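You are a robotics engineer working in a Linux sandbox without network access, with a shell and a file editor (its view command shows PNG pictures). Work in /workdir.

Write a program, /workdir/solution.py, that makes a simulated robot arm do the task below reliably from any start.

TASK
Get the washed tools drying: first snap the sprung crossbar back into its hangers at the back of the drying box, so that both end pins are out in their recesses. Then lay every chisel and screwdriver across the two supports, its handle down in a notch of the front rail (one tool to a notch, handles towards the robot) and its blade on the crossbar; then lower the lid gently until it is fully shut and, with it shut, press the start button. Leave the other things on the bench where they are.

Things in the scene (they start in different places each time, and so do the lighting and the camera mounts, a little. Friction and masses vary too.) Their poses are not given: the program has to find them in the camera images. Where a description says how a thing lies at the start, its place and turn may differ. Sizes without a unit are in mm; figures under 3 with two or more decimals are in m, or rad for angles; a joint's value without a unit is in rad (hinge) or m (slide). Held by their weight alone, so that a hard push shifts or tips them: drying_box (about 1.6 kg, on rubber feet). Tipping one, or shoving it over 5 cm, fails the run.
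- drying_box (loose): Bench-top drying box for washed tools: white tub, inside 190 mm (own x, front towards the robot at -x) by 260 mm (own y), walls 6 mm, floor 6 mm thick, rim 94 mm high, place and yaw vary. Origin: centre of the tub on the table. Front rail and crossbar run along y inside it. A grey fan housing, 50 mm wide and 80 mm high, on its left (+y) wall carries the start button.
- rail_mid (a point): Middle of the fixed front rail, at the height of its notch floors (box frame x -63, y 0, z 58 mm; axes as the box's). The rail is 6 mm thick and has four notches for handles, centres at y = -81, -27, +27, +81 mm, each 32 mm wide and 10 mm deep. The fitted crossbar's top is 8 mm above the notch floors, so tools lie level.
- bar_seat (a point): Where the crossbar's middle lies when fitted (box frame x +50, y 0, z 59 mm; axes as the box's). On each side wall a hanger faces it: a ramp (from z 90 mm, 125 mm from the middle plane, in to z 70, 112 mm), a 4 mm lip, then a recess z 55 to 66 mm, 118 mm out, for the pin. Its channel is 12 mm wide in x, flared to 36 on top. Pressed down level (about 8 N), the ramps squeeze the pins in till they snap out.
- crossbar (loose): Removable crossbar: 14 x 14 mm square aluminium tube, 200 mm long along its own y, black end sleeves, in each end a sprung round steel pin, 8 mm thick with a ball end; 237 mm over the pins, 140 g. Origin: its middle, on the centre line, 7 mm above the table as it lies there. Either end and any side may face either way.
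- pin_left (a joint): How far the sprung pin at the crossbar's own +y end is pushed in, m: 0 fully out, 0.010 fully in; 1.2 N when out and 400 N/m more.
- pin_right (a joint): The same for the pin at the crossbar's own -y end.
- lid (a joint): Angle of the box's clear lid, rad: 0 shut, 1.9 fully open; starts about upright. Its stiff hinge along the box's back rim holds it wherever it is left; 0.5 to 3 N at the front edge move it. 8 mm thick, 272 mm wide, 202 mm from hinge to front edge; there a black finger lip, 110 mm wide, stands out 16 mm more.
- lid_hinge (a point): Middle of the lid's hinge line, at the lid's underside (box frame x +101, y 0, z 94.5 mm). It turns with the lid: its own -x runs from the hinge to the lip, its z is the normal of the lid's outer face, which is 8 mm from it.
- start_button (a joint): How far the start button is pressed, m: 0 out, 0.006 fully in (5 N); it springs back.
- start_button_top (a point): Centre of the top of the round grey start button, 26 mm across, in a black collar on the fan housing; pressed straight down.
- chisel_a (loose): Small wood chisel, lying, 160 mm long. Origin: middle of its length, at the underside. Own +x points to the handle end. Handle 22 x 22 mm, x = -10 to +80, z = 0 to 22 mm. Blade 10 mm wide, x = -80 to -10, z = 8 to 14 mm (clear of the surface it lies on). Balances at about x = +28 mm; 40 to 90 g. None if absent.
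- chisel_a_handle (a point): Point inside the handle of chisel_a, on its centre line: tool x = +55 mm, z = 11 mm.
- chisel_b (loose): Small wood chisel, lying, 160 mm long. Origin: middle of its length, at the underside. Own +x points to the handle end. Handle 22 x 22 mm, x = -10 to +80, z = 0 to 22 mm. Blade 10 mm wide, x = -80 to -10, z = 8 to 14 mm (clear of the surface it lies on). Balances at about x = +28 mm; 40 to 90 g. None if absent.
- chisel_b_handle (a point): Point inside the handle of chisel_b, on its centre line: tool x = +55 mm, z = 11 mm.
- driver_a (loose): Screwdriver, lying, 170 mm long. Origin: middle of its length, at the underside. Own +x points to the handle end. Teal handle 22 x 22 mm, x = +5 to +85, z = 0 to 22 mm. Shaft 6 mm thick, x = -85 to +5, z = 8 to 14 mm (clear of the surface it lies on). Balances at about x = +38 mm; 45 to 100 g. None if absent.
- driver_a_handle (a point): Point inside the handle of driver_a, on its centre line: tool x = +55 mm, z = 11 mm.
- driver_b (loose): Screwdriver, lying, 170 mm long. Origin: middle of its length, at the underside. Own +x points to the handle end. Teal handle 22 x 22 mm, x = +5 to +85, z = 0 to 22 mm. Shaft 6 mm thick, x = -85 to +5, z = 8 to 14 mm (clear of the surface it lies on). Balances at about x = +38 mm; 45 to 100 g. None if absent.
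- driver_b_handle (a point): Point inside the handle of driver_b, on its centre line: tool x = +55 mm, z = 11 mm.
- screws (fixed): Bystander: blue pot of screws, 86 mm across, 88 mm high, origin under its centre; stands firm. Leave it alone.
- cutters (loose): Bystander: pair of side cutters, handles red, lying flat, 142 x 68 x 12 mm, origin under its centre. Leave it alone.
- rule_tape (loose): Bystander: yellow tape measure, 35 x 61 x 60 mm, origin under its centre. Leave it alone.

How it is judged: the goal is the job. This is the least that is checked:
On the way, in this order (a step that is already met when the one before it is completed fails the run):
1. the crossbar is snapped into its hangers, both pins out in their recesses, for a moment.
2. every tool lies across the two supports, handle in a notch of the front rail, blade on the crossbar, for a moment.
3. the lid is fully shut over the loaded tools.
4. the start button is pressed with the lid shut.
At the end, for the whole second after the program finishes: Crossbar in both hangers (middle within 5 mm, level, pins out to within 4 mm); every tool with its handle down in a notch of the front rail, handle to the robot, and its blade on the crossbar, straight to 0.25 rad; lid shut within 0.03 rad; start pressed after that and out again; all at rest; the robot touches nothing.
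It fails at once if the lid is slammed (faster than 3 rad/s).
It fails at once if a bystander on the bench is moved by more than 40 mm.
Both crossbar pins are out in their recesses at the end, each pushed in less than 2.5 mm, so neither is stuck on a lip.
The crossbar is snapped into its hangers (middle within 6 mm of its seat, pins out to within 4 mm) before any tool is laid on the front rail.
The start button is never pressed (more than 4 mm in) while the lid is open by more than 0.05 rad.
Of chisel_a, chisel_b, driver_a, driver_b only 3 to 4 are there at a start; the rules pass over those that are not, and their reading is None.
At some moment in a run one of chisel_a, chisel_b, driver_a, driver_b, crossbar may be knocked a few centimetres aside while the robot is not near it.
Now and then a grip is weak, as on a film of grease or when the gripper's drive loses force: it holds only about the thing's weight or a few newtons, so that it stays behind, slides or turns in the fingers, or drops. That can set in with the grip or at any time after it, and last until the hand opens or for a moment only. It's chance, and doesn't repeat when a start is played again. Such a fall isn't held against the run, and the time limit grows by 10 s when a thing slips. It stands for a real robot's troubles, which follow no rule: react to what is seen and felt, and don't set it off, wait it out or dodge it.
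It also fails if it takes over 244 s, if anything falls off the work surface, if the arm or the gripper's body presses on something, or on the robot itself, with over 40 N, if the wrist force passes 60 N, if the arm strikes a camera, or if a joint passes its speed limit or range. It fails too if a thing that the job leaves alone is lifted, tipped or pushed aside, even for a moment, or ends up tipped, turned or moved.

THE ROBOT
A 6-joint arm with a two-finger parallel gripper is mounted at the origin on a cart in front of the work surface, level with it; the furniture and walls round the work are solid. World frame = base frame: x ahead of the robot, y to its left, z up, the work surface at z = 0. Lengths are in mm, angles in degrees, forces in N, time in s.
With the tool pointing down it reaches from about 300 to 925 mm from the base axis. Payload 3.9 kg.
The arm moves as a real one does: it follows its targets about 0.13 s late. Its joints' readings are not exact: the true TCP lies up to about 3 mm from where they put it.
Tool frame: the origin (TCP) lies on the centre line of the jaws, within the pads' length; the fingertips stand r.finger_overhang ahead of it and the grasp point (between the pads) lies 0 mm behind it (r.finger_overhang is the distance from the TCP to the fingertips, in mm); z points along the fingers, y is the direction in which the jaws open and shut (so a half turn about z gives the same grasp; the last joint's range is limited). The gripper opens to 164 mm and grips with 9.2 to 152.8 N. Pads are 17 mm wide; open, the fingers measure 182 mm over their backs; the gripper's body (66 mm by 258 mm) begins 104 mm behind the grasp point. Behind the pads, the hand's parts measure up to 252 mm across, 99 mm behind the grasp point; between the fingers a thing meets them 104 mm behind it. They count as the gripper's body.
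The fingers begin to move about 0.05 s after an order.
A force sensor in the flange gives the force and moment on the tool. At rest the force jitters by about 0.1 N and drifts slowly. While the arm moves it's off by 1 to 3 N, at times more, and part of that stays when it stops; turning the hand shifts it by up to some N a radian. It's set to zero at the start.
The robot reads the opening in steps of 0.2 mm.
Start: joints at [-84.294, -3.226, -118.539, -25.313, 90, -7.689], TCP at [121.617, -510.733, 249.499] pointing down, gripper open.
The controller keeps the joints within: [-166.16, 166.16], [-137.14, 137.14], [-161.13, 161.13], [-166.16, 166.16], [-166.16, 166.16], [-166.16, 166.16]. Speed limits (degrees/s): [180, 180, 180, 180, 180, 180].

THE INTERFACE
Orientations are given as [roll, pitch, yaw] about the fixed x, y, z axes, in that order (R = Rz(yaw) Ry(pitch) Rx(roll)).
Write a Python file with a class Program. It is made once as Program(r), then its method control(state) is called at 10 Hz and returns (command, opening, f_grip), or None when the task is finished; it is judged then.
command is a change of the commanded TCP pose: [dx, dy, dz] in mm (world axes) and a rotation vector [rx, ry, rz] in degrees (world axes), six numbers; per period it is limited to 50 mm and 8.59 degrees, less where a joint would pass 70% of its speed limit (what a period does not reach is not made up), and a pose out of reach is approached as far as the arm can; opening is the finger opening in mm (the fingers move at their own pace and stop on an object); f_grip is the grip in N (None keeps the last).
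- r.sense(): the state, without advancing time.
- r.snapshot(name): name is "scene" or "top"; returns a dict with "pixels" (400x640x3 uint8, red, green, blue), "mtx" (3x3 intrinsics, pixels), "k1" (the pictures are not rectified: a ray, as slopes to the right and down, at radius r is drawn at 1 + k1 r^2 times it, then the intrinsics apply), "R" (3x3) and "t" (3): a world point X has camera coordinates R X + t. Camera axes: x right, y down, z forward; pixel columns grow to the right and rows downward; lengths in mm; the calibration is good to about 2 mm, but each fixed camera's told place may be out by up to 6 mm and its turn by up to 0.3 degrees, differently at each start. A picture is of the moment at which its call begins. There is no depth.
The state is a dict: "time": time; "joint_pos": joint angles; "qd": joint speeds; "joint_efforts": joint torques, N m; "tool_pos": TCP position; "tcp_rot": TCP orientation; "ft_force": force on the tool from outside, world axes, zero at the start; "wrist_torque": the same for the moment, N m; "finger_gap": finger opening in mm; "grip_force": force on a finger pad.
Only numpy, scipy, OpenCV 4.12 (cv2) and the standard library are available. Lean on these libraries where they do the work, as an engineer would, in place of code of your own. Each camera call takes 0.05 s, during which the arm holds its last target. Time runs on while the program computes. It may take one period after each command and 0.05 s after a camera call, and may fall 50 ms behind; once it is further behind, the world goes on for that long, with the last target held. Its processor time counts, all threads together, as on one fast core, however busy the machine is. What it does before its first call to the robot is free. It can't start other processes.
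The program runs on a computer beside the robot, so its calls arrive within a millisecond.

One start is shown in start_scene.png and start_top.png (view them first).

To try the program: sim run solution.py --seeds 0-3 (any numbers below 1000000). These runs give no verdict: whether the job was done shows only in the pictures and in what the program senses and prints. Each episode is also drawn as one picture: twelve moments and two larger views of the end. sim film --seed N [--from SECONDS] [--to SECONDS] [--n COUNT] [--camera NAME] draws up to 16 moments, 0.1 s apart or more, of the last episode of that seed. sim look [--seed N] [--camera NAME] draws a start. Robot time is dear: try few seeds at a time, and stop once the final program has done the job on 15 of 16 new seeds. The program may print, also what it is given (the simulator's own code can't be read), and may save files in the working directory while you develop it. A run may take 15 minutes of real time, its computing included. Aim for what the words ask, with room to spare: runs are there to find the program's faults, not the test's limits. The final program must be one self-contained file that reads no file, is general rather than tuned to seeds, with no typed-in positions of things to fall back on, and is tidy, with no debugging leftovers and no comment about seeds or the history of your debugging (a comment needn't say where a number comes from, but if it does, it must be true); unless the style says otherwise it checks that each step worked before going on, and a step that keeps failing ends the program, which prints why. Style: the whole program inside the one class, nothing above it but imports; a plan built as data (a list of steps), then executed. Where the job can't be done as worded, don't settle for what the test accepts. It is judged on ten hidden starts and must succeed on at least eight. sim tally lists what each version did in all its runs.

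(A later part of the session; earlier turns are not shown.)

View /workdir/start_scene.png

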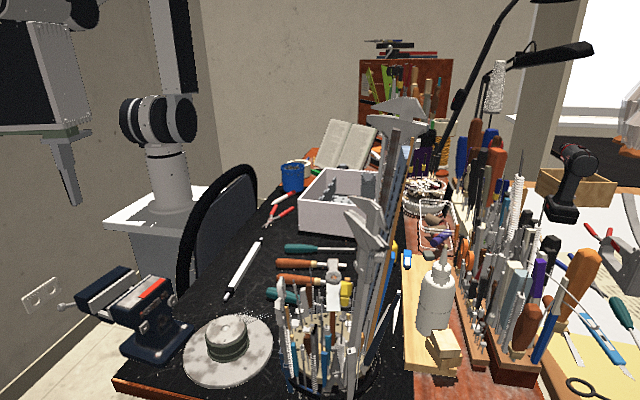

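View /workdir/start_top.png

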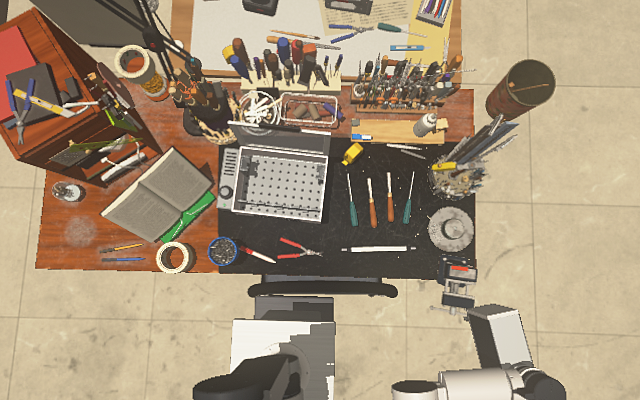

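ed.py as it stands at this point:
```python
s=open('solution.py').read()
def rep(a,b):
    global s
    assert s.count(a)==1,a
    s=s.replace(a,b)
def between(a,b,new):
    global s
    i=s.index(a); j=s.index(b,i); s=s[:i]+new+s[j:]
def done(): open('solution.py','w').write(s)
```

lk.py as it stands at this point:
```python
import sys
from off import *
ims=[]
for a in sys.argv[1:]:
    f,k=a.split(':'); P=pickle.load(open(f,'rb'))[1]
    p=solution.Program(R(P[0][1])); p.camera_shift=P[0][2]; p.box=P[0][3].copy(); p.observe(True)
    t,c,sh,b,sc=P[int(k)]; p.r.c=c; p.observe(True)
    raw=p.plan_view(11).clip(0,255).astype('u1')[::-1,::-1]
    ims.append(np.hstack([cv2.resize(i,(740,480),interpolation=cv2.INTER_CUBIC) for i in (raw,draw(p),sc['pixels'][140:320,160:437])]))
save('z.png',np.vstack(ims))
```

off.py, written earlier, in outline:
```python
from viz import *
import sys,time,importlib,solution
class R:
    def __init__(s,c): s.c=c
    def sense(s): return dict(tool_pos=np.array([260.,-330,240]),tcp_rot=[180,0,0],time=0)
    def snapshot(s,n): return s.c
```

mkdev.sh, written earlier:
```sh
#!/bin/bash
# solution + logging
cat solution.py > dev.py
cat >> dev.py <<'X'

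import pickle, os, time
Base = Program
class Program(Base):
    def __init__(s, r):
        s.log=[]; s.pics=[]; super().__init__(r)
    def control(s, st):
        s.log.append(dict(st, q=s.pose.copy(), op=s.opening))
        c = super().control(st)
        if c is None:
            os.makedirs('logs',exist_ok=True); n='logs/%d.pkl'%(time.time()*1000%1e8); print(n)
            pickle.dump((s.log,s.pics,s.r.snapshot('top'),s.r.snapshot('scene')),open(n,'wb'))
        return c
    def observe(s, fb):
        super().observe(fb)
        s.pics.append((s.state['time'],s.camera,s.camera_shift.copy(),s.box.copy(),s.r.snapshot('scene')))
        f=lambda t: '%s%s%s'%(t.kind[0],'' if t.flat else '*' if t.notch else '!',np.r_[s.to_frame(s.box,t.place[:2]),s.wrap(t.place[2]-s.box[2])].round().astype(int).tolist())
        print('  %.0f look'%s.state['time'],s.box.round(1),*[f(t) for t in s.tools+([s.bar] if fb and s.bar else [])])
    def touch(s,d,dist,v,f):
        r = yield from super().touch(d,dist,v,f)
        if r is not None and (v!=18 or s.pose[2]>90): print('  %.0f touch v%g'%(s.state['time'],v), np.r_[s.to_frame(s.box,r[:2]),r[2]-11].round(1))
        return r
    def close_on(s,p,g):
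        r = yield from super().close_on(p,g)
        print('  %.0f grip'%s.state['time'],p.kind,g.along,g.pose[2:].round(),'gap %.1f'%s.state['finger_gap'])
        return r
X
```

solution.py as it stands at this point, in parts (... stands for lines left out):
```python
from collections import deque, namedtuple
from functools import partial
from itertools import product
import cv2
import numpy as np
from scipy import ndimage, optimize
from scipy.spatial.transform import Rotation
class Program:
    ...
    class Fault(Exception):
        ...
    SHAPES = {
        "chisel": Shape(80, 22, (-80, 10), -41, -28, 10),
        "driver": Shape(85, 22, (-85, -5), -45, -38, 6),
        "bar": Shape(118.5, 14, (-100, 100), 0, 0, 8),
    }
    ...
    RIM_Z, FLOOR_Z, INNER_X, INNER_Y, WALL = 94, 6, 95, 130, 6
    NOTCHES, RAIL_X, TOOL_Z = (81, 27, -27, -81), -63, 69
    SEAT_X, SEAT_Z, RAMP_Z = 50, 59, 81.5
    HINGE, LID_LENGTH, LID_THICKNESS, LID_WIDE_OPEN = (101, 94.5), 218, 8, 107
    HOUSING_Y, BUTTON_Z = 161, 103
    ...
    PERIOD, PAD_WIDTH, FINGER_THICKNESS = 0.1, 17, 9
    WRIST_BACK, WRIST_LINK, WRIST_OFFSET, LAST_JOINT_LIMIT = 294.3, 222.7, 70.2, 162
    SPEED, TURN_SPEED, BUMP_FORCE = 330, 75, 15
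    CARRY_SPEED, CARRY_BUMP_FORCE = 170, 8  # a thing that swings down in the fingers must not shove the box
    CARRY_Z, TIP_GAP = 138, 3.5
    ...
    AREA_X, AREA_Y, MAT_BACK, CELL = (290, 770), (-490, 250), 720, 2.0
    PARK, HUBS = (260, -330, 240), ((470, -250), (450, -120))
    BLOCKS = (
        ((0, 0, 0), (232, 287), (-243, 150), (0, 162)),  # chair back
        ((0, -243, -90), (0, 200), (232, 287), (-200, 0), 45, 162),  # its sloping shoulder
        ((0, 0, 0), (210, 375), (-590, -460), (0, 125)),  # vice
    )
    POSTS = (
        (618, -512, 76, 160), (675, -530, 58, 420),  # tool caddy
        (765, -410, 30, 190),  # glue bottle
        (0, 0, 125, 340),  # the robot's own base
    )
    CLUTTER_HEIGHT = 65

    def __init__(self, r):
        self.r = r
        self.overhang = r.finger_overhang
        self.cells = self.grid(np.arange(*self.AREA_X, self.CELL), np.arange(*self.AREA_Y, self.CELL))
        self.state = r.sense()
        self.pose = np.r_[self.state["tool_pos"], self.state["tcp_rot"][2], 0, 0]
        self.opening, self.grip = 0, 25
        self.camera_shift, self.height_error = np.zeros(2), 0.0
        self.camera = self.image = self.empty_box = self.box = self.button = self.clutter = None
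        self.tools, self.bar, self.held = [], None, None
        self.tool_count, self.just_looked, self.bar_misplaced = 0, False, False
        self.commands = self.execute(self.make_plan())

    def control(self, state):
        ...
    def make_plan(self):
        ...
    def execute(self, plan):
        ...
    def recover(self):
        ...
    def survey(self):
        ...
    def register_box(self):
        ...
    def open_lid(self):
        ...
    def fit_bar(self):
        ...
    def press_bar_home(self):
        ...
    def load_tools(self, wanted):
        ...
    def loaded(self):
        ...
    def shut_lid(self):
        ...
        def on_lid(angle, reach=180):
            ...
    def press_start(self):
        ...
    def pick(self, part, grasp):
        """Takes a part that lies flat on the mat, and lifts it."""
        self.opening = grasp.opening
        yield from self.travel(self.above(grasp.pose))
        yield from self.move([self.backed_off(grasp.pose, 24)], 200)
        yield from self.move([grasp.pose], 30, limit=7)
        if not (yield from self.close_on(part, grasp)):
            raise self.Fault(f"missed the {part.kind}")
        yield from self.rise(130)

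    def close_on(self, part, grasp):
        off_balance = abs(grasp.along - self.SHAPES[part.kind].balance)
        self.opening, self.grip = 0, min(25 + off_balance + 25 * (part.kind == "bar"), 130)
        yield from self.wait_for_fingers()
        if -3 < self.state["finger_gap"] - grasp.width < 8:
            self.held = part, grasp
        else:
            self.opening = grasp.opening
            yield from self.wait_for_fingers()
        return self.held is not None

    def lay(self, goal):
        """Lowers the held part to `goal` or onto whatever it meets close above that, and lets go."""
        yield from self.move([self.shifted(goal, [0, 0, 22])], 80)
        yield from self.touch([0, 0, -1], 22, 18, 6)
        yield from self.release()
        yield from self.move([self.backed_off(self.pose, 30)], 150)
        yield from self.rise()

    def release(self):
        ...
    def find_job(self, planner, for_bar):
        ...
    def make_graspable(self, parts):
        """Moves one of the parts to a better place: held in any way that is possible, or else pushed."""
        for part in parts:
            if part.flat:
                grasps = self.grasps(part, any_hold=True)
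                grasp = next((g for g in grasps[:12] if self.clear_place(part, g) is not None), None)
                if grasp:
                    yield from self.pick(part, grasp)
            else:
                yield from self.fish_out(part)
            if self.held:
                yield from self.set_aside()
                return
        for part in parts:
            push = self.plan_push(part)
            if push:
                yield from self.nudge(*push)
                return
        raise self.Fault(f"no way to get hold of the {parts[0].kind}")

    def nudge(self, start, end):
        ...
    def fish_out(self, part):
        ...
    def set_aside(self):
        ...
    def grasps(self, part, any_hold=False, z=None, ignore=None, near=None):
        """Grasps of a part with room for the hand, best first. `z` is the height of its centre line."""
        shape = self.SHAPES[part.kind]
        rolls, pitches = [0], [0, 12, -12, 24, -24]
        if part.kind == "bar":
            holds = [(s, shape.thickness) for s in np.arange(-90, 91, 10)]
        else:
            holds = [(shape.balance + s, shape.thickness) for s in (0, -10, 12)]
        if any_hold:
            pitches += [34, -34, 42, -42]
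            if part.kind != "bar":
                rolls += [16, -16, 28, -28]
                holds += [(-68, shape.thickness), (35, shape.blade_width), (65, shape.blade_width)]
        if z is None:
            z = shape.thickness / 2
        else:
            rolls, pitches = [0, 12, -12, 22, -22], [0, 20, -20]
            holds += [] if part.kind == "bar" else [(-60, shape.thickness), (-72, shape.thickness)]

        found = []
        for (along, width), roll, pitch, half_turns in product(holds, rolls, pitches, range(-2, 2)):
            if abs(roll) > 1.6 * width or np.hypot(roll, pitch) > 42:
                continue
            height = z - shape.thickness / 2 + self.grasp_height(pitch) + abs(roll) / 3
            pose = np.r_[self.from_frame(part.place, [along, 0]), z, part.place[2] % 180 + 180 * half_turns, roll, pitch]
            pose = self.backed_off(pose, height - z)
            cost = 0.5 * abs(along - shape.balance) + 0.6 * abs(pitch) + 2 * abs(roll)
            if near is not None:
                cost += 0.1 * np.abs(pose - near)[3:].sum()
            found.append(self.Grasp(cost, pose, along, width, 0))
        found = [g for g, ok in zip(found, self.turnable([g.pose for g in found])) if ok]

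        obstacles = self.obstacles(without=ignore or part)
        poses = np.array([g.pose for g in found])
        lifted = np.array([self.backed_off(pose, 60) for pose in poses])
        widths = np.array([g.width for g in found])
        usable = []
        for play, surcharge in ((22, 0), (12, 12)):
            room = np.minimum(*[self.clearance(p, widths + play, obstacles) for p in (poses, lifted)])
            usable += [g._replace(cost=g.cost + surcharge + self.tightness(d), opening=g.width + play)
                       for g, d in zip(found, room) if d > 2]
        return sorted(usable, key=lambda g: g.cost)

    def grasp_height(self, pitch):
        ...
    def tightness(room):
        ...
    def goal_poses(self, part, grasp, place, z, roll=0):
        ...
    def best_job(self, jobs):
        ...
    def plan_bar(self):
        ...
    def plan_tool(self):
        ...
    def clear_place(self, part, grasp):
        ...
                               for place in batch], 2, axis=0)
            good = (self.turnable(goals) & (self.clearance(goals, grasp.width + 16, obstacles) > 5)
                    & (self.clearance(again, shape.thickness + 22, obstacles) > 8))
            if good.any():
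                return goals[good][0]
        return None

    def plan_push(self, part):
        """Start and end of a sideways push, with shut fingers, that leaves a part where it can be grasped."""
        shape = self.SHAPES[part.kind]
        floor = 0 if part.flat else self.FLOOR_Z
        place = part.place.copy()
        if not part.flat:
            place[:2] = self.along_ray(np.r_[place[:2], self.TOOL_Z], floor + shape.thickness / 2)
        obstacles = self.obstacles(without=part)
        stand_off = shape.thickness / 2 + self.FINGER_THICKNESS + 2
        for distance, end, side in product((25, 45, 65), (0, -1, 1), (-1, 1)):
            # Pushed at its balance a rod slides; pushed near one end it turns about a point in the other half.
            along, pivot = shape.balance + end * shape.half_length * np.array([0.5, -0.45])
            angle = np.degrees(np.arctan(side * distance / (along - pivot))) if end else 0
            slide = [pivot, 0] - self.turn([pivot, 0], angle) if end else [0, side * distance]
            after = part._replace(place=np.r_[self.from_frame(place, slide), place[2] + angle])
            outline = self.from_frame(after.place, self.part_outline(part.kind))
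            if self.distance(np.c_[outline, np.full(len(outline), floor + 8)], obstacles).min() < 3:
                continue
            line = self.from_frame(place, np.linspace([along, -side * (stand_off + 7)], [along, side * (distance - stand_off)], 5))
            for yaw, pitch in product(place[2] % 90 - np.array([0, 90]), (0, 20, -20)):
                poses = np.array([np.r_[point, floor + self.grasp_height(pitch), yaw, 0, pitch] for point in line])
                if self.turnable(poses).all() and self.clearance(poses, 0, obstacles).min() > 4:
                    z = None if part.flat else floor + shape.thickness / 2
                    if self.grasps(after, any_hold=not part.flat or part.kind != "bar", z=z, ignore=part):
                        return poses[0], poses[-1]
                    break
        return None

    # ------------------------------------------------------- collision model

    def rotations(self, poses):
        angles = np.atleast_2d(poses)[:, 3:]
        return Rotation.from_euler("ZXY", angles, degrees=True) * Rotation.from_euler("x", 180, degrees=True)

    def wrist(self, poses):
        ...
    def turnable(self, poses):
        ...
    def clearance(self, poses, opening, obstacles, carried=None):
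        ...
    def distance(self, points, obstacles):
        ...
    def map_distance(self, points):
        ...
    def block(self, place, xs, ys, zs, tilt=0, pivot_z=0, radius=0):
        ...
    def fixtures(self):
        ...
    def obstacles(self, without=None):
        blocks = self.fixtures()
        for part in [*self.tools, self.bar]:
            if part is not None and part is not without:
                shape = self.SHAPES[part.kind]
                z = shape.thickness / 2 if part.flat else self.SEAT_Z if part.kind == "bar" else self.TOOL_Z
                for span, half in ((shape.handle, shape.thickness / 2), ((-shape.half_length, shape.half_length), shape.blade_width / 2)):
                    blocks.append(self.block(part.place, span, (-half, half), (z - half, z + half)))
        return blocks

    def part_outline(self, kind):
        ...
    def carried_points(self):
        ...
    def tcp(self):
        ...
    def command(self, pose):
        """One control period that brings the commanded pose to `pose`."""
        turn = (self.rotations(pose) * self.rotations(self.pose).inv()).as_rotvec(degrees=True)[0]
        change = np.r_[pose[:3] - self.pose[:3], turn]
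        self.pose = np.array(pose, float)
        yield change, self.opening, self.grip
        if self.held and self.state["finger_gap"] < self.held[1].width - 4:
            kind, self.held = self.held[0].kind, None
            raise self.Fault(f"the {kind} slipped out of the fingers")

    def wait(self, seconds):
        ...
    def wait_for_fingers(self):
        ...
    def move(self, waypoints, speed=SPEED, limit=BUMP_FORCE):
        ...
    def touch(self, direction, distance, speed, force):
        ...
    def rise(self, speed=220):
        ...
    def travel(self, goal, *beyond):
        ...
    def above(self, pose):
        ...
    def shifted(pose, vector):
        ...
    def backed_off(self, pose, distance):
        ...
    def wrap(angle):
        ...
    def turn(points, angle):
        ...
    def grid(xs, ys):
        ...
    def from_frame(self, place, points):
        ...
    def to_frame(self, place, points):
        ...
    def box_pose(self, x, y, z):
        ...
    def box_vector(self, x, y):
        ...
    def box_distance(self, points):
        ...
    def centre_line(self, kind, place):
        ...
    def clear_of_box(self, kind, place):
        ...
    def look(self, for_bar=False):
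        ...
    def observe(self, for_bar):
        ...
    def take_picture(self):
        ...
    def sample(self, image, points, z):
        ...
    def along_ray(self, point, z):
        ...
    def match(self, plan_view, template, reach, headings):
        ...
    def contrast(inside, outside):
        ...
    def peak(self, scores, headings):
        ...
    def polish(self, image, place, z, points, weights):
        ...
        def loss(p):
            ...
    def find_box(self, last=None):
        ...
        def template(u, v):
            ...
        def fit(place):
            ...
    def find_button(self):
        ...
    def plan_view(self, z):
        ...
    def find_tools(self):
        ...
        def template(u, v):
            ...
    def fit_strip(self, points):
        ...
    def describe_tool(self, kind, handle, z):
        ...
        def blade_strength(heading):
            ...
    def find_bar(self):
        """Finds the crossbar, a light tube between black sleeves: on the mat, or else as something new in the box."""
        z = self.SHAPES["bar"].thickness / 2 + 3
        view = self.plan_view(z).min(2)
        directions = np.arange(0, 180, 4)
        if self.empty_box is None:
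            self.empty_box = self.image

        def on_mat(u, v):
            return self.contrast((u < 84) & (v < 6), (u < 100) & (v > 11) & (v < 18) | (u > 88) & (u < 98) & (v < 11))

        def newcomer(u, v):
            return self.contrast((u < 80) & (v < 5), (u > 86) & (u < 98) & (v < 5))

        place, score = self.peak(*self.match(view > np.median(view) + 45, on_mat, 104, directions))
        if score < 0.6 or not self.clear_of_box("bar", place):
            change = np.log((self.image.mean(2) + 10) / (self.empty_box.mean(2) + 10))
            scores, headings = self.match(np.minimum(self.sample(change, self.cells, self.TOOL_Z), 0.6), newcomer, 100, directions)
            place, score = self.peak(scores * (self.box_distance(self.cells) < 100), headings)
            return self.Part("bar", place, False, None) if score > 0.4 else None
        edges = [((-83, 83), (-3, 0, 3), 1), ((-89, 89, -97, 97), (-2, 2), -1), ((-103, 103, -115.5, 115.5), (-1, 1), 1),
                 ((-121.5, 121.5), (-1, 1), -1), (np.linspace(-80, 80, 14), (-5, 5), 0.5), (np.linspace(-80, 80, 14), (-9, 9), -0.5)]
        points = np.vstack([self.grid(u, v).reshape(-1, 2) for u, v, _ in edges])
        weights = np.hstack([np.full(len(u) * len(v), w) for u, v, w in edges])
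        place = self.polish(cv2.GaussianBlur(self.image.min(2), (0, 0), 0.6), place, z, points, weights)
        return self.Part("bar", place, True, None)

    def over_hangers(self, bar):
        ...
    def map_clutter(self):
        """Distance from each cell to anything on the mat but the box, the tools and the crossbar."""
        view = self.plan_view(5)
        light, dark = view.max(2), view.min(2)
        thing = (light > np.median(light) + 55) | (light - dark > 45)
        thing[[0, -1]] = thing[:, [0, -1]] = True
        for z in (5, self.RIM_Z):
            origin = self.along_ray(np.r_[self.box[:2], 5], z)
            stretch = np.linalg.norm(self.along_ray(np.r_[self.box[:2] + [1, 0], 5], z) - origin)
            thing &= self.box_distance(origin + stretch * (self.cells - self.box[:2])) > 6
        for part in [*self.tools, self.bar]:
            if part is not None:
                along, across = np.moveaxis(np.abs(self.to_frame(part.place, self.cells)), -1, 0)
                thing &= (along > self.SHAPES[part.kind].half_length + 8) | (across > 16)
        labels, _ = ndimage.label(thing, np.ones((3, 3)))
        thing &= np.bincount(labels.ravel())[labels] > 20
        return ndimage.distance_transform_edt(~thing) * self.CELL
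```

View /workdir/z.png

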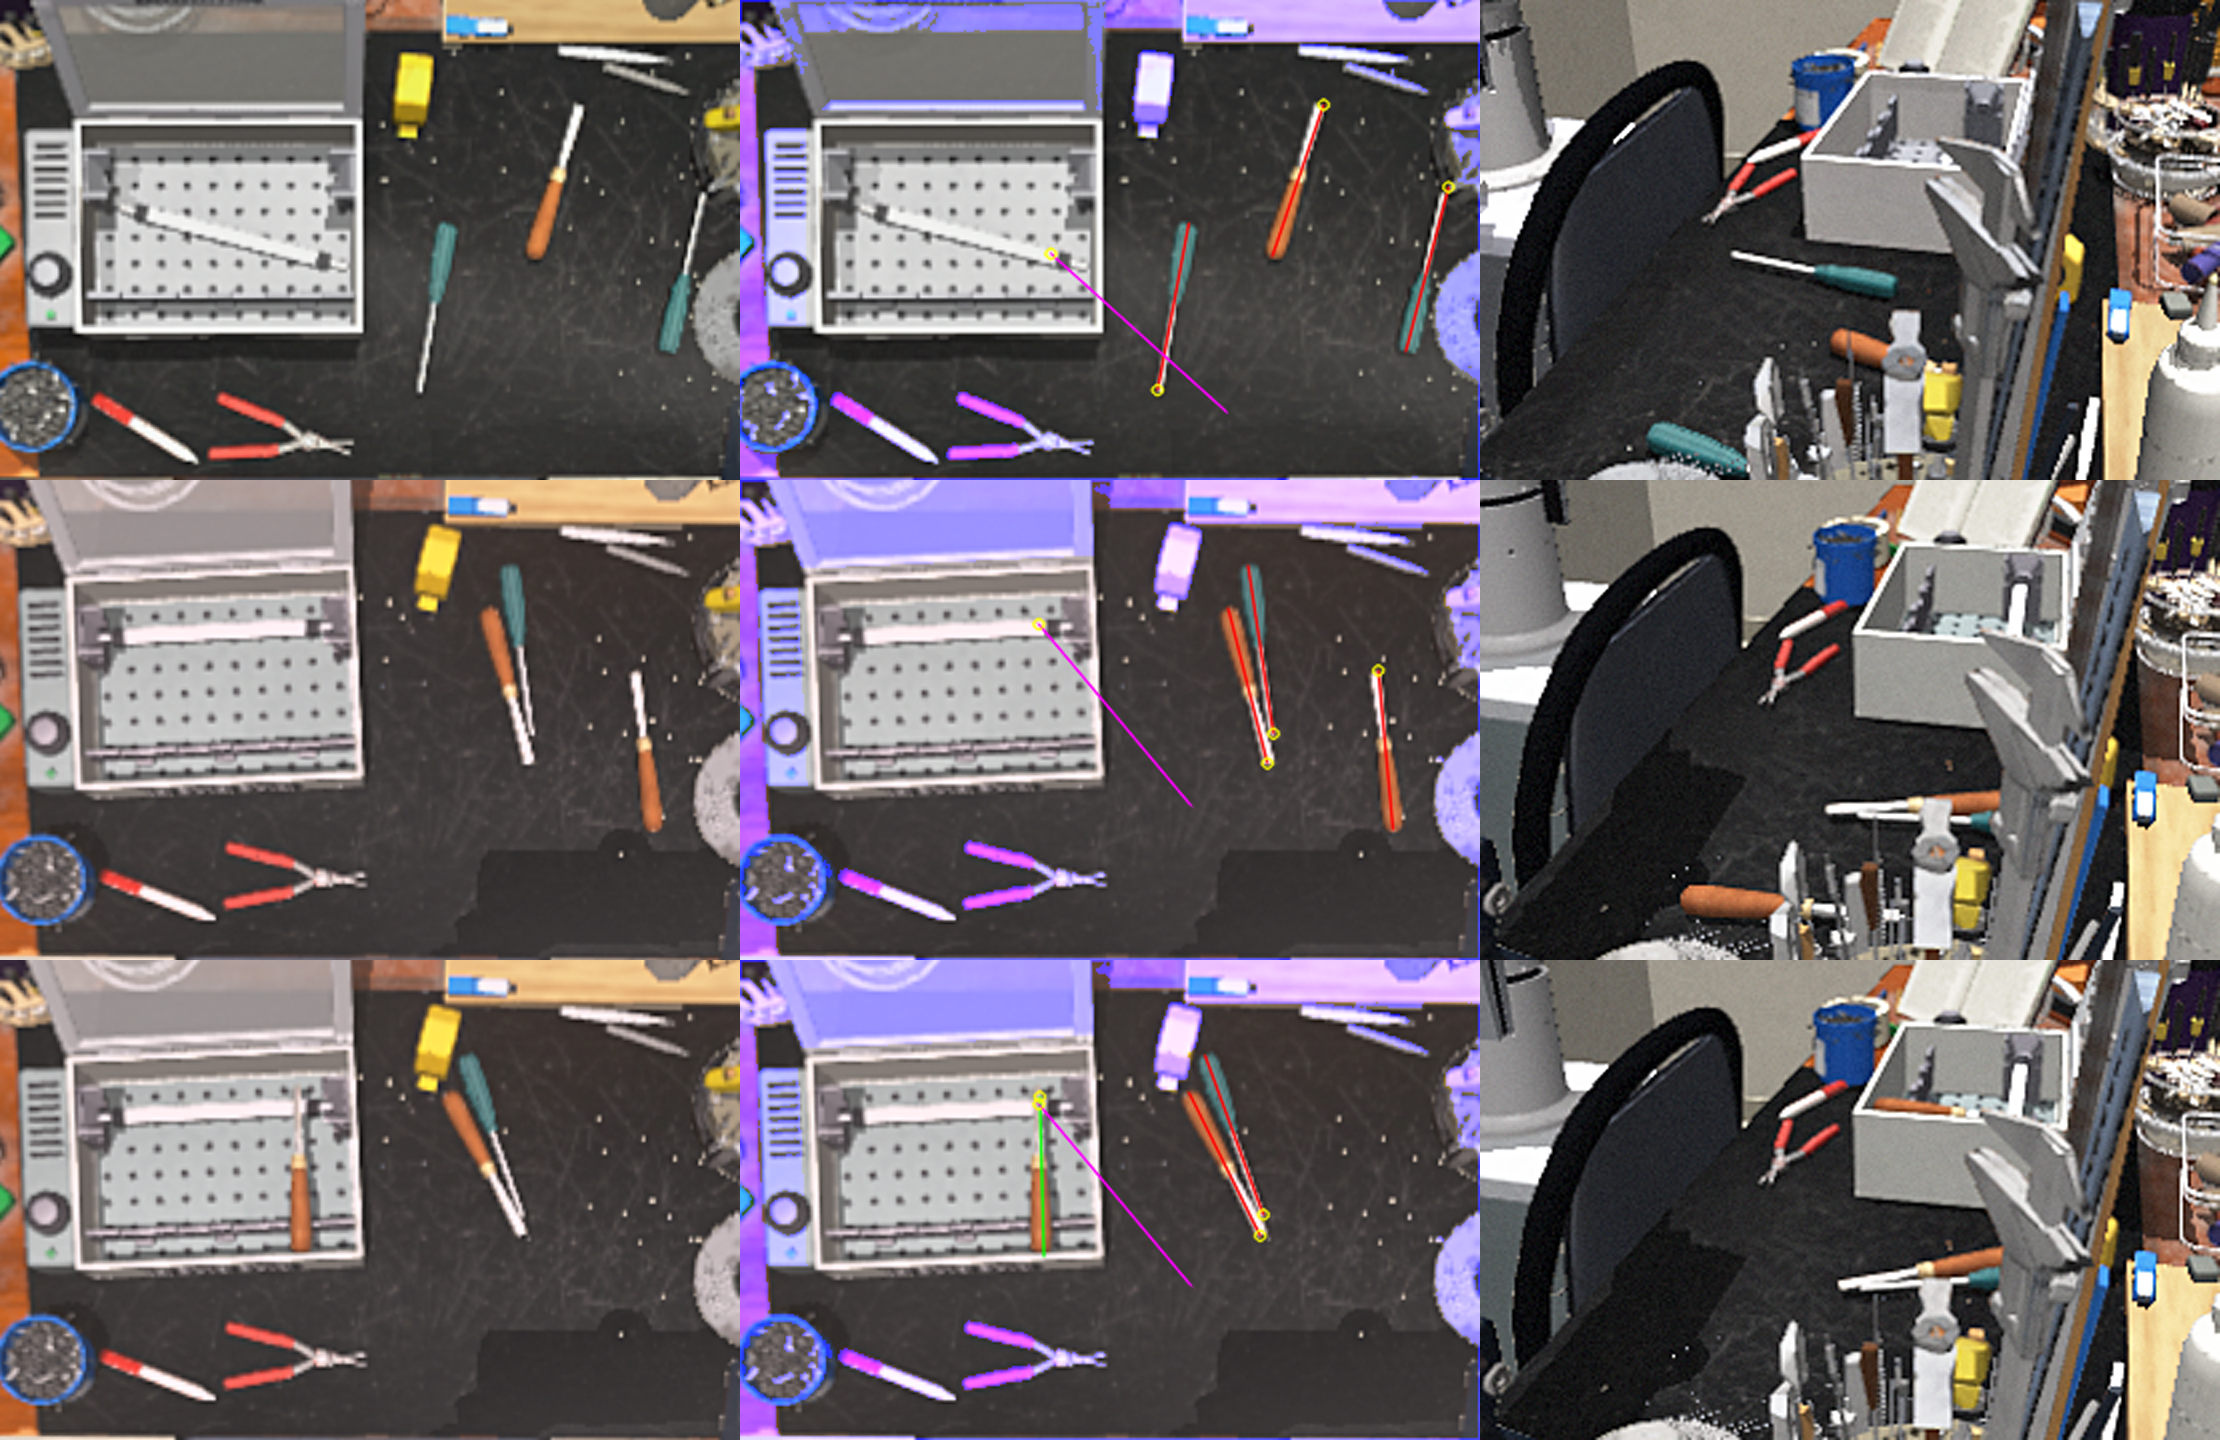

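```bash
cd /workdir; python3 - <<'E'
from ed import *
# shafts block the fingers all the way down; the jaws' closing sweep is checked too
rep("(-half, half), (z - half, z + half)))","(-half, half), (0, z + half)))")
rep('''        usable = []
        for play, surcharge in ((22, 0), (12, 12)):
            room = np.minimum(*[self.clearance(p, widths + play, obstacles) for p in (poses, lifted)])
''','''        closing = np.minimum(self.clearance(poses, widths + 6, obstacles) + 2, self.clearance(lifted, widths + 22, obstacles))
        usable = []
        for play, surcharge in ((22, 0), (12, 12)):
            room = np.minimum(self.clearance(poses, widths + play, obstacles), closing)
''')
rep('''        found = [g for g, ok in zip(found, self.turnable([g.pose for g in found])) if ok]
''','''        found = [g for g, ok in zip(found, self.turnable([g.pose for g in found]))
                 if ok and all(np.linalg.norm(g.pose[:2] - spot) > 8 for spot in self.failed_spots)]
        if not found:
            return []
''')
between("        yield from self.move([self.backed_off(grasp.pose, 24)], 200)","        yield from self.rise(130)",'''        yield from self.move([self.backed_off(grasp.pose, 24)], 200)
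        self.failed_spots.append(grasp.pose[:2])
        yield from self.move([grasp.pose], 30, limit=7)
        if not (yield from self.close_on(part, grasp)):
            raise self.Fault(f"missed the {part.kind}")
        self.failed_spots.clear()
''')
rep("        self.tools, self.bar, self.held = [], None, None\n","        self.tools, self.bar, self.held = [], None, None\n        self.failed_spots = []  # where a grasp was blocked or missed since the last good one\n")
rep("holds += [(-68, shape.thickness), (35, shape.blade_width), (65, shape.blade_width)]",
    "holds += [(s, shape.thickness) for s in (-58, 9 - shape.half_length, shape.handle[1] - 7)]\n                holds += [(s, shape.blade_width) for s in (28, 50, shape.half_length - 10)]")
rep("(shape.balance + s, shape.thickness) for s in (0, -10, 12)","(shape.balance + s, shape.thickness) for s in (0, -10, 12, 24)")
rep("return ndimage.distance_transform_edt(~thing) * self.CELL","return np.maximum(ndimage.distance_transform_edt(~thing) * self.CELL - self.CLUTTER_MARGIN, 0)")
rep("CLUTTER_HEIGHT = 65","CLUTTER_HEIGHT, CLUTTER_MARGIN = 65, 3")
between("    def plan_push(self, part):","    # ------------------------------------------------------- collision model",'''    def pushes(self, shape):
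        """Possible pushes in a part's own frame: the fingers' start and end, and the part's place afterwards."""
        finger, gap = self.FINGER_THICKNESS, 8
        for distance, sign in product((25, 45, 65), (1, -1)):
            # Pushed at its balance a rod slides; pushed near one end it turns about a point in the other half.
            for end in (0, -1, 1):
                along, pivot = shape.balance + end * shape.half_length * np.array([0.5, -0.45])
                angle = np.degrees(np.arctan(sign * distance / (along - pivot))) if end else 0
                slide = [pivot, 0] - self.turn([pivot, 0], angle) if end else [0, sign * distance]
                contact = -(shape.thickness if along < shape.handle[1] else shape.blade_width) / 2 - finger
                yield (along, sign * (contact - gap)), (along, sign * (contact + distance)), np.r_[slide, angle]
            contact = -shape.half_length - finger
            for across in (0, 6, -6):
                yield (sign * (contact - gap), across), (sign * (contact + distance), across), np.r_[sign * distance, 0, 0]

    def plan_push(self, part):
        """Start and end poses of a push, with shut fingers, that leaves a part where it can be grasped."""
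        shape = self.SHAPES[part.kind]
        floor = 0 if part.flat else self.FLOOR_Z
        z = floor + shape.thickness / 2
        place = part.place if part.flat else np.r_[self.along_ray(np.r_[part.place[:2], self.TOOL_Z], z), part.place[2]]
        obstacles = self.obstacles(without=part)

        def room(at):
            line = self.centre_line(part.kind, at)
            return self.distance(np.c_[line, np.full(len(line), z)], obstacles).min(), self.map_distance(line).min()

        needed = np.minimum(np.array(room(place)) - 2, (10, 18))
        for start, end, change in self.pushes(shape):
            after = np.r_[self.from_frame(place, change[:2]), place[2] + change[2]]
            if any((room(at) < needed).any() for at in np.linspace(place, after, 4)[1:]):
                continue
            line = self.from_frame(place, np.linspace(start, end, 5))
            for yaw, pitch in product(place[2] % 90 - np.array([0, 90]), (0, 20, -20)):
                poses = np.array([np.r_[point, floor + self.grasp_height(pitch), yaw, 0, pitch] for point in line])
                if self.turnable(poses).all() and self.clearance(poses, 0, obstacles).min() > 3:
                    if self.grasps(part._replace(place=after), any_hold=part.kind != "bar",
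                                   z=None if part.flat else z, ignore=part):
                        return poses[0], poses[-1]
                    break
        return None

''')
between("            change = np.log(","        edges = [",'''            z = self.TOOL_Z / 2
            change = self.sample(np.log((self.image.mean(2) + 10) / (self.empty_box.mean(2) + 10)), self.cells, z)
            outside = self.box_distance(self.cells)
            change = np.clip(change, np.where(outside < 0, -1, 0), 0.6)
            scores, headings = self.match(change, newcomer, 100, directions)
            place, score = self.peak(scores * (outside < 100), headings)
            place[:2] = self.along_ray(np.r_[place[:2], z], self.TOOL_Z)
            return self.Part("bar", place, False, None) if score > 0.35 else None
''')
rep("(u > 86) & (u < 98) & (v < 5))","(u > 87) & (u < 97) & (v < 5))")
done()
E
python3 lk.py logs/25573174.pkl:1 logs/25321370.pkl:1 logs/25321370.pkl:2
cat > rp.py <<'E'
from off import *
def explain(p):
    t0=time.time(); j=p.plan_tool()
    if j: return 'direct %s %s %s c%.0f'%(j[0].kind,j[1].along,j[1].pose[3:],j[1].cost)
    L=[t for t in p.tools if t.notch is None]
    for t in L:
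        g=next((g for g in p.grasps(t,any_hold=True)[:12] if p.clear_place(t,g) is not None),None)
        if g: return 'reloc %s %s %s c%.0f'%(t.kind,g.along,g.pose[3:],g.cost)
    for t in L:
        q=p.plan_push(t)
        if q: return 'push %s %s %.1fs'%(t.kind,q,time.time()-t0)
    return 'NONE %.1fs'%(time.time()-t0)
if __name__=='__main__':
  for f,k,keep in (('25678870',2,lambda t:t.place[1]>-330),('25678870',7,lambda t:1),('25573174',1,lambda t:t.place[1]<-400)):
    t,c,sh,b,sc=pickle.load(open(f'logs/{f}.pkl','rb'))[1][k]
    p=solution.Program(R(c)); p.camera_shift=sh; p.box=b.copy(); p.observe(False); p.tools=[t for t in p.tools if keep(t)]; print(explain(p))
  print('touching pairs')
  for ka,kb in (('chisel','driver'),('driver','driver')):
    for flip in (0,180):
      for dx in (0,15,35):
        for y in (-250,-370):
          gap=22 if flip==0 else 16
          p.tools=[p.Part(ka,np.array([530.,y,0]),True,None),p.Part(kb,np.array([530.+dx,y-gap-1,flip]),True,None)]
          print(ka,kb,flip,dx,y,explain(p))
E
python3 rp.py
```

View /workdir/z.png

```text
reloc driver -76 [-171.4    0.     0. ] c19
reloc chisel 70 [-153.5   16.    12. ] c120
reloc driver 28 [-194.6    0.    12. ] c76
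touching pairs
chisel driver 0 0 -250 push chisel (array([ 433. , -250. ,   14.5,  -90. ,    0. ,    0. ]), array([ 466. , -250. ,   14.5,  -90. ,    0. ,    0. ])) 0.5s
chisel driver 0 0 -370 reloc chisel 3 [-180.   28.  -12.] c103
chisel driver 0 15 -250 push chisel (array([ 627. , -250. ,   14.5,    0. ,    0. ,    0. ]), array([ 594. , -250. ,   14.5,    0. ,    0. ,    0. ])) 0.8s
chisel driver 0 15 -370 push chisel (array([ 433. , -370. ,   14.5,  -90. ,    0. ,    0. ]), array([ 466. , -370. ,   14.5,  -90. ,    0. ,    0. ])) 0.5s
chisel driver 0 35 -250 reloc chisel -71 [-180.    0.    0.] c22
chisel driver 0 35 -370 reloc chisel -71 [-180.    0.    0.] c22
chisel driver 180 0 -250 reloc driver -26 [  0.  28. -24.] c95
chisel driver 180 0 -370 reloc chisel -28 [-180.   28.    0.] c62
chisel driver 180 15 -250 reloc driver -76 [-180.    0.    0.] c52
chisel driver 180 15 -370 reloc chisel -28 [-180.   28.    0.] c62
chisel driver 180 35 -250 reloc chisel -71 [-180.    0.    0.] c22
chisel driver 180 35 -370 reloc chisel -71 [-180.    0.    0.] c22
driver driver 0 0 -250 push driver (array([ 428. , -250. ,   14.5,  -90. ,    0. ,    0. ]), array([ 461. , -250. ,   14.5,  -90. ,    0. ,    0. ])) 0.5s
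driver driver 0 0 -370 push driver (array([ 428. , -370. ,   14.5,  -90. ,    0. ,    0. ]), array([ 461. , -370. ,   14.5,  -90. ,    0. ,    0. ])) 0.5s
driver driver 0 15 -250 reloc driver -12 [  0.  28. -24.] c104
driver driver 0 15 -370 reloc driver -76 [-180.   16.  -34.] c96
driver driver 0 35 -250 reloc driver -76 [-180.    0.    0.] c19
driver driver 0 35 -370 reloc driver -76 [-180.    0.    0.] c19
driver driver 180 0 -250 reloc driver -26 [  0.  28. -24.] c83
driver driver 180 0 -370 reloc driver -38 [-180.   28.    0.] c63
driver driver 180 15 -250 reloc driver -76 [ 0. 16. 24.] c97
driver driver 180 15 -370 reloc driver -38 [-180.   28.    0.] c63
driver driver 180 35 -250 reloc driver -76 [-180.    0.    0.] c19
driver driver 180 35 -370 reloc driver -76 [-180.    0.    0.] c19
```

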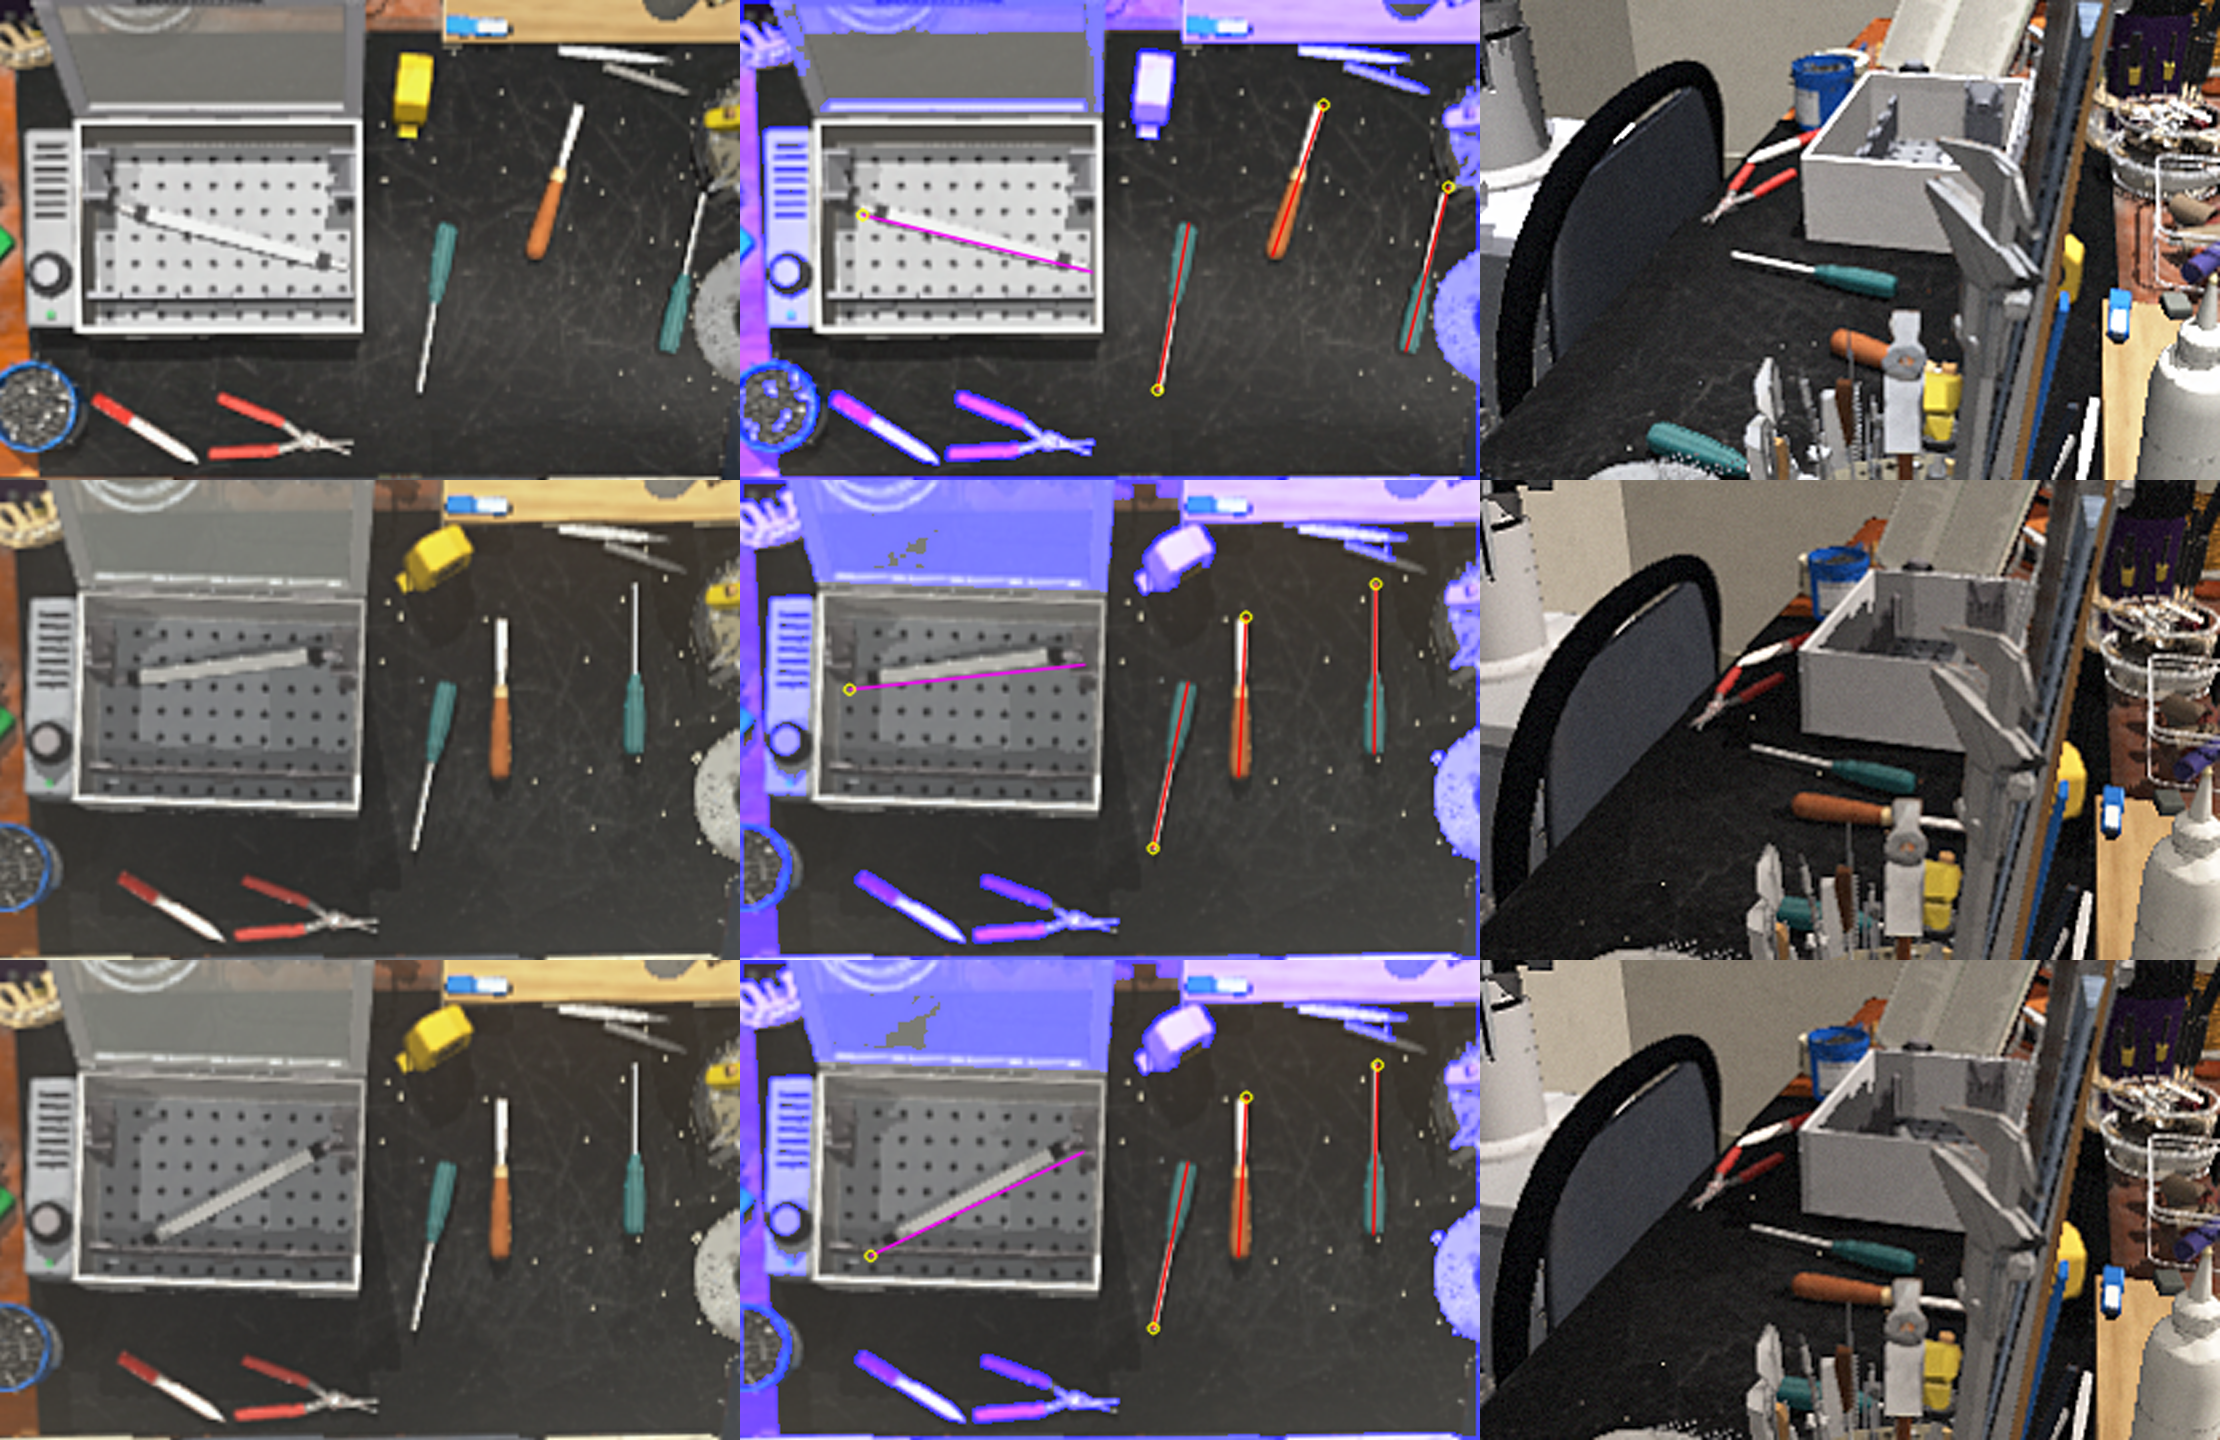

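```bash
cd /workdir; python3 - <<'E'
from ed import *
rep("rolls += [16, -16, 28, -28]","rolls += [16, -16]")
between("        for part in parts:\n            if part.flat:","        for part in parts:\n            push",'''        options = [(grasp, part) for part in parts if part.flat for grasp in self.grasps(part, any_hold=True)[:8]]
        for grasp, part in sorted(options, key=lambda option: option[0].cost):
            if self.clear_place(part, grasp) is not None:
                yield from self.pick(part, grasp)
                break
        for part in parts:
            if not part.flat and not self.held:
                yield from self.fish_out(part)
        if self.held:
            yield from self.set_aside()
            return
''')
done()
E
python3 rp.py | grep -c NONE; OMP_NUM_THREADS=1 python3 off.py > off.txt; grep -E "RELOC 0|None|BAR-|btn[^-]|Err" off.txt; grep -c RELOC off.txt
./mkdev.sh; (cat dev.py; sed "s/__DROPS__/[('bar',-110),('tool',-105)]/;s/if s.held and s.drops/if s.held and not s.loose and s.drops/" inj.txt) > inj.py; sim run inj.py --seeds 24;  (cat dev.py; sed "s/__DROPS__/[('bar',-170),('tool',-160),('tool',-5)]/;s/if s.held and s.drops/if s.held and not s.loose and s.drops/" inj.txt) > inj.py; sim run inj.py --seeds 26
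```

```text
2
19
seed 24: ran (152.53 s, 3.38 s of it while the program computed)
  peaks (forces smoothed over 0.04 s; joint_speed as a share of its limit): {'wrist_N': 18.02, 'joint_speed': 0.64}
  printed:
      6 touch v10 [ -69.5 -128.6   82.5]
      9 touch v10 [-80.1 -84.4  82.7]
      12 touch v4 [-97.9 -81.5  95.8]
      18 look [5.329e+02 2.390e+01 2.000e-01] d[-42, -400, -10] d[-71, -208, 169] c[55, -333, -19] b[-181, -327, 74]
      22 grip bar -10 [  17. -106.    0.   24.] gap 13.0
      INJECT ('bar', -110) -102
    26 s, fit the crossbar: the bar slipped out of the fingers
      28 look [5.329e+02 2.400e+01 2.000e-01] d[-34, -462, -15] d[-71, -208, 169] c[55, -333, -19] b![-8, -13, 76]
      33 grip bar 0 [108.  76.   0.   0.] gap 36.0
      36 grip bar -10 [91. 76.  0.  0.] gap 36.0
      38 grip bar 0 [ 76.  76.   0. -20.] gap 36.0
      41 grip bar -30 [ 58.  76.   0. -20.] gap 36.0
      44 grip bar 0 [ 42.  76. -12.   0.] gap 36.0
      45 grip bar 0 [ 24.  76. -12.   0.] gap 13.2
      56 look [5.329e+02 2.400e+01 2.000e-01] d[-34, -462, -15] d[-71, -208, 169] c[55, -333, -19] b[-109, -288, 134]
      60 grip bar 0 [ 14. -46.   0.   0.] gap 13.5
      75 touch v5 [51.4 -0.2 65.7]
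      78 look [5.329e+02 2.400e+01 2.000e-01] d[-34, -462, -15] d[-71, -208, 169] c[55, -333, -19]
      83 grip driver -26 [  14. -191.    0.    0.] gap 20.8
      INJECT ('tool', -105) -99
    88 s, load tool 1: the driver slipped out of the fingers
      90 look [5.329e+02 2.400e+01 2.000e-01] d[-34, -462, -15] d*[5, -78, 2] c[55, -333, -19]
      94 grip chisel -28 [ 14. -19.   0.   0.] gap 21.5
      104 look [5.329e+02 2.400e+01 2.000e-01] d[-35, -462, -15] d*[5, -78, 2] c*[0, 81, 2]
      109 grip driver 28 [  16. -195.    0.   12.] gap 3.5
      117 look [5.329e+02 2.400e+01 2.000e-01] d[-49, -423, -15] d*[5, -78, 2] c*[0, 81, 2]
      123 grip driver -38 [ 14. -15.   0.   0.] gap 21.0
      132 look [5.329e+02 2.400e+01 2.000e-01] d*[5, -78, 2] d*[-1, 27, 1] c*[0, 81, 2]
      143 touch v3 [-70.   -0.5 102.5]
      146 touch v5 [-45.4 160.6 101.8]
      150 touch v3.5 [-45.3 160.6  96.1]
    Finished after 151 s.
    logs/26437495.pkl
seed 24 drawn, picture: /workdir/pics/film_27_24.png
1 run
seed 26: ran (108.23 s, 2.08 s of it while the program computed)
  peaks (forces smoothed over 0.04 s; joint_speed as a share of its limit): {'wrist_N': 15.21, 'joint_speed': 0.61}
  printed:
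      6 touch v10 [ -69.4 -124.8   82.5]
      8 touch v10 [-79.1 -84.4  82.7]
      11 touch v4 [-97.9 -81.5  95.8]
      17 look [557.7  26.1   2.6] d[27, -296, -178] c[-25, -378, 7] c[-29, -250, -166] b[-154, -268, 48]
      22 grip bar 0 [  14. -129.    0.    0.] gap 13.5
      INJECT ('bar', -170) -158
    25 s, fit the crossbar: the bar slipped out of the fingers
      27 look [557.6  26.1   2.6] d[37, -323, -149] c[-30, -249, -168] c[-24, -385, 4] b[-25, -318, 27]
      32 grip bar 0 [  14. -150.    0.    0.] gap 13.5
      47 touch v5 [51.4 -0.3 65.8]
      50 look [557.6  26.1   2.6] d[38, -324, -148] c[-78, -427, -1] c[-30, -249, -168]
      55 grip chisel -28 [  14. -165.    0.    0.] gap 21.5
      INJECT ('tool', -160) -148
    60 s, load tool 1: the chisel slipped out of the fingers
      62 look [557.6  26.1   2.6] d[38, -324, -148] c[-78, -427, -1] c*[-9, -77, 2]
      66 grip driver -38 [  14. -146.    0.    0.] gap 21.0
      INJECT ('tool', -5) 1
    71 s, load tool 2: the driver slipped out of the fingers
      74 look [557.6  26.1   2.6] d*[2, 31, 1] c[-77, -427, -1] c*[-9, -77, 2]
      78 grip chisel -28 [14.  2.  0.  0.] gap 21.5
      88 look [557.6  26.1   2.6] d*[2, 31, 1] c*[-10, -77, 2] c*[3, 81, 1]
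      98 touch v3 [-70.1  -0.5 102.6]
      102 touch v5 [-44.5 160.6 102.2]
      106 touch v3.5 [-44.3 160.6  96.1]
    Finished after 107 s.
    logs/26525161.pkl
seed 26 drawn, picture: /workdir/pics/film_28_26.png
1 run
```

```bash
cd /workdir; python3 - <<'E'
from ed import *
rep('''        if -3 < self.state["finger_gap"] - grasp.width < 8:''','''        if not self.jaws_empty(grasp) and self.state["finger_gap"] < grasp.width + 8:''')
rep('''self.state["finger_gap"] < self.held[1].width - 4:''','''self.jaws_empty(self.held[1]):''')
rep('''    def lay(self, goal):''','''    def jaws_empty(self, grasp):
        return self.state["finger_gap"] < grasp.width - 4.5

    def lay(self, goal):''')
done()
E
python3 rp.py | grep NONE; ./mkdev.sh; cat dev.py - > inj.py <<'E'

Logged = Program
class Program(Logged):
    def __init__(s, r): super().__init__(r); s.n=None
    def control(s, st):
        c = super().control(st)
        if c is None: return c
        if s.n is None and s.held and s.pose[2]>130: s.n=3; print('  INJECT loosen',st['time'])
        if s.n: s.n-=1; return c[0],13.9,9.2
        return c
E
sim run inj.py --seeds 21
```

```text
chisel driver 180 0 -370 NONE 1.5s
driver driver 180 0 -370 NONE 1.1s
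seed 21: ran (141.59 s, 2.84 s of it while the program computed)
  peaks (forces smoothed over 0.04 s; joint_speed as a share of its limit): {'wrist_N': 26.74, 'joint_speed': 0.53}
  printed:
      6 touch v10 [ -69.4 -126.7   82.6]
      10 touch v10 [-90.2 -84.4  82.6]
      13 touch v4 [-97.8 -81.5  95.8]
      19 look [584.8  20.6  -5.8] d[-25, -281, 5] d[-13, -225, -5] c[-5, -413, 7] c[-16, -355, 8] b[-191, -276, 69]
      23 grip bar 40 [17. 63.  0. 42.] gap 12.2
      INJECT loosen 24.0417
    29 s, fit the crossbar: bumped into something at [ 426. -156.  132.]
    while recovering: bumped into something at [ 426. -155.  132.]
      33 look [584.8  20.6  -5.8] d[-25, -281, 5] d[-13, -225, -5] c[-5, -413, 7] c[-16, -355, 8] b[-181, -201, 74]
      37 grip bar 80 [16. 69.  0. 12.] gap 12.4
      52 touch v5 [51.9 -0.1 65.8]
      55 look [584.8  20.6  -5.8] d[-25, -281, 5] d[-13, -225, -5] c[29, -377, 5] c[-5, -413, 7]
      59 grip driver -38 [ 14. -11.   0.   0.] gap 21.0
      68 look [584.8  20.6  -5.7] d[-25, -281, 5] d*[1, 83, 1] c[29, -377, 4] c[-5, -413, 7]
      72 grip driver -38 [14. -1.  0.  0.] gap 21.0
      81 look [584.7  20.6  -5.8] d*[1, 82, 1] d*[0, 28, 1] c[29, -377, 5] c[-5, -413, 7]
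      86 grip chisel -58 [  14. -179.    0.    0.] gap 21.3
      95 look [584.7  20.6  -5.8] d*[1, 82, 1] d*[0, 28, 1] c[-7, -317, 7] c[29, -377, 5]
      100 grip chisel -28 [14.  1.  0.  0.] gap 21.3
      109 look [584.7  20.6  -5.8] d*[0, 28, 0] d*[1, 82, 1] c[29, -377, 4] c*[1, -26, 1]
      113 grip chisel -28 [ 17.  -2.   0. -24.] gap 21.5
      122 look [584.7  20.6  -5.8] d*[1, 83, 2] d*[0, 27, 0] c*[1, -81, 2] c*[1, -26, 2]
      132 touch v3 [-70.1  -0.4 102.6]
      135 touch v5 [-44.9 160.6 102.2]
      139 touch v3.5 [-44.8 160.7  96.2]
    Finished after 140 s.
    logs/26663085.pkl
seed 21 drawn, picture: /workdir/pics/film_29_21.png
1 run
```

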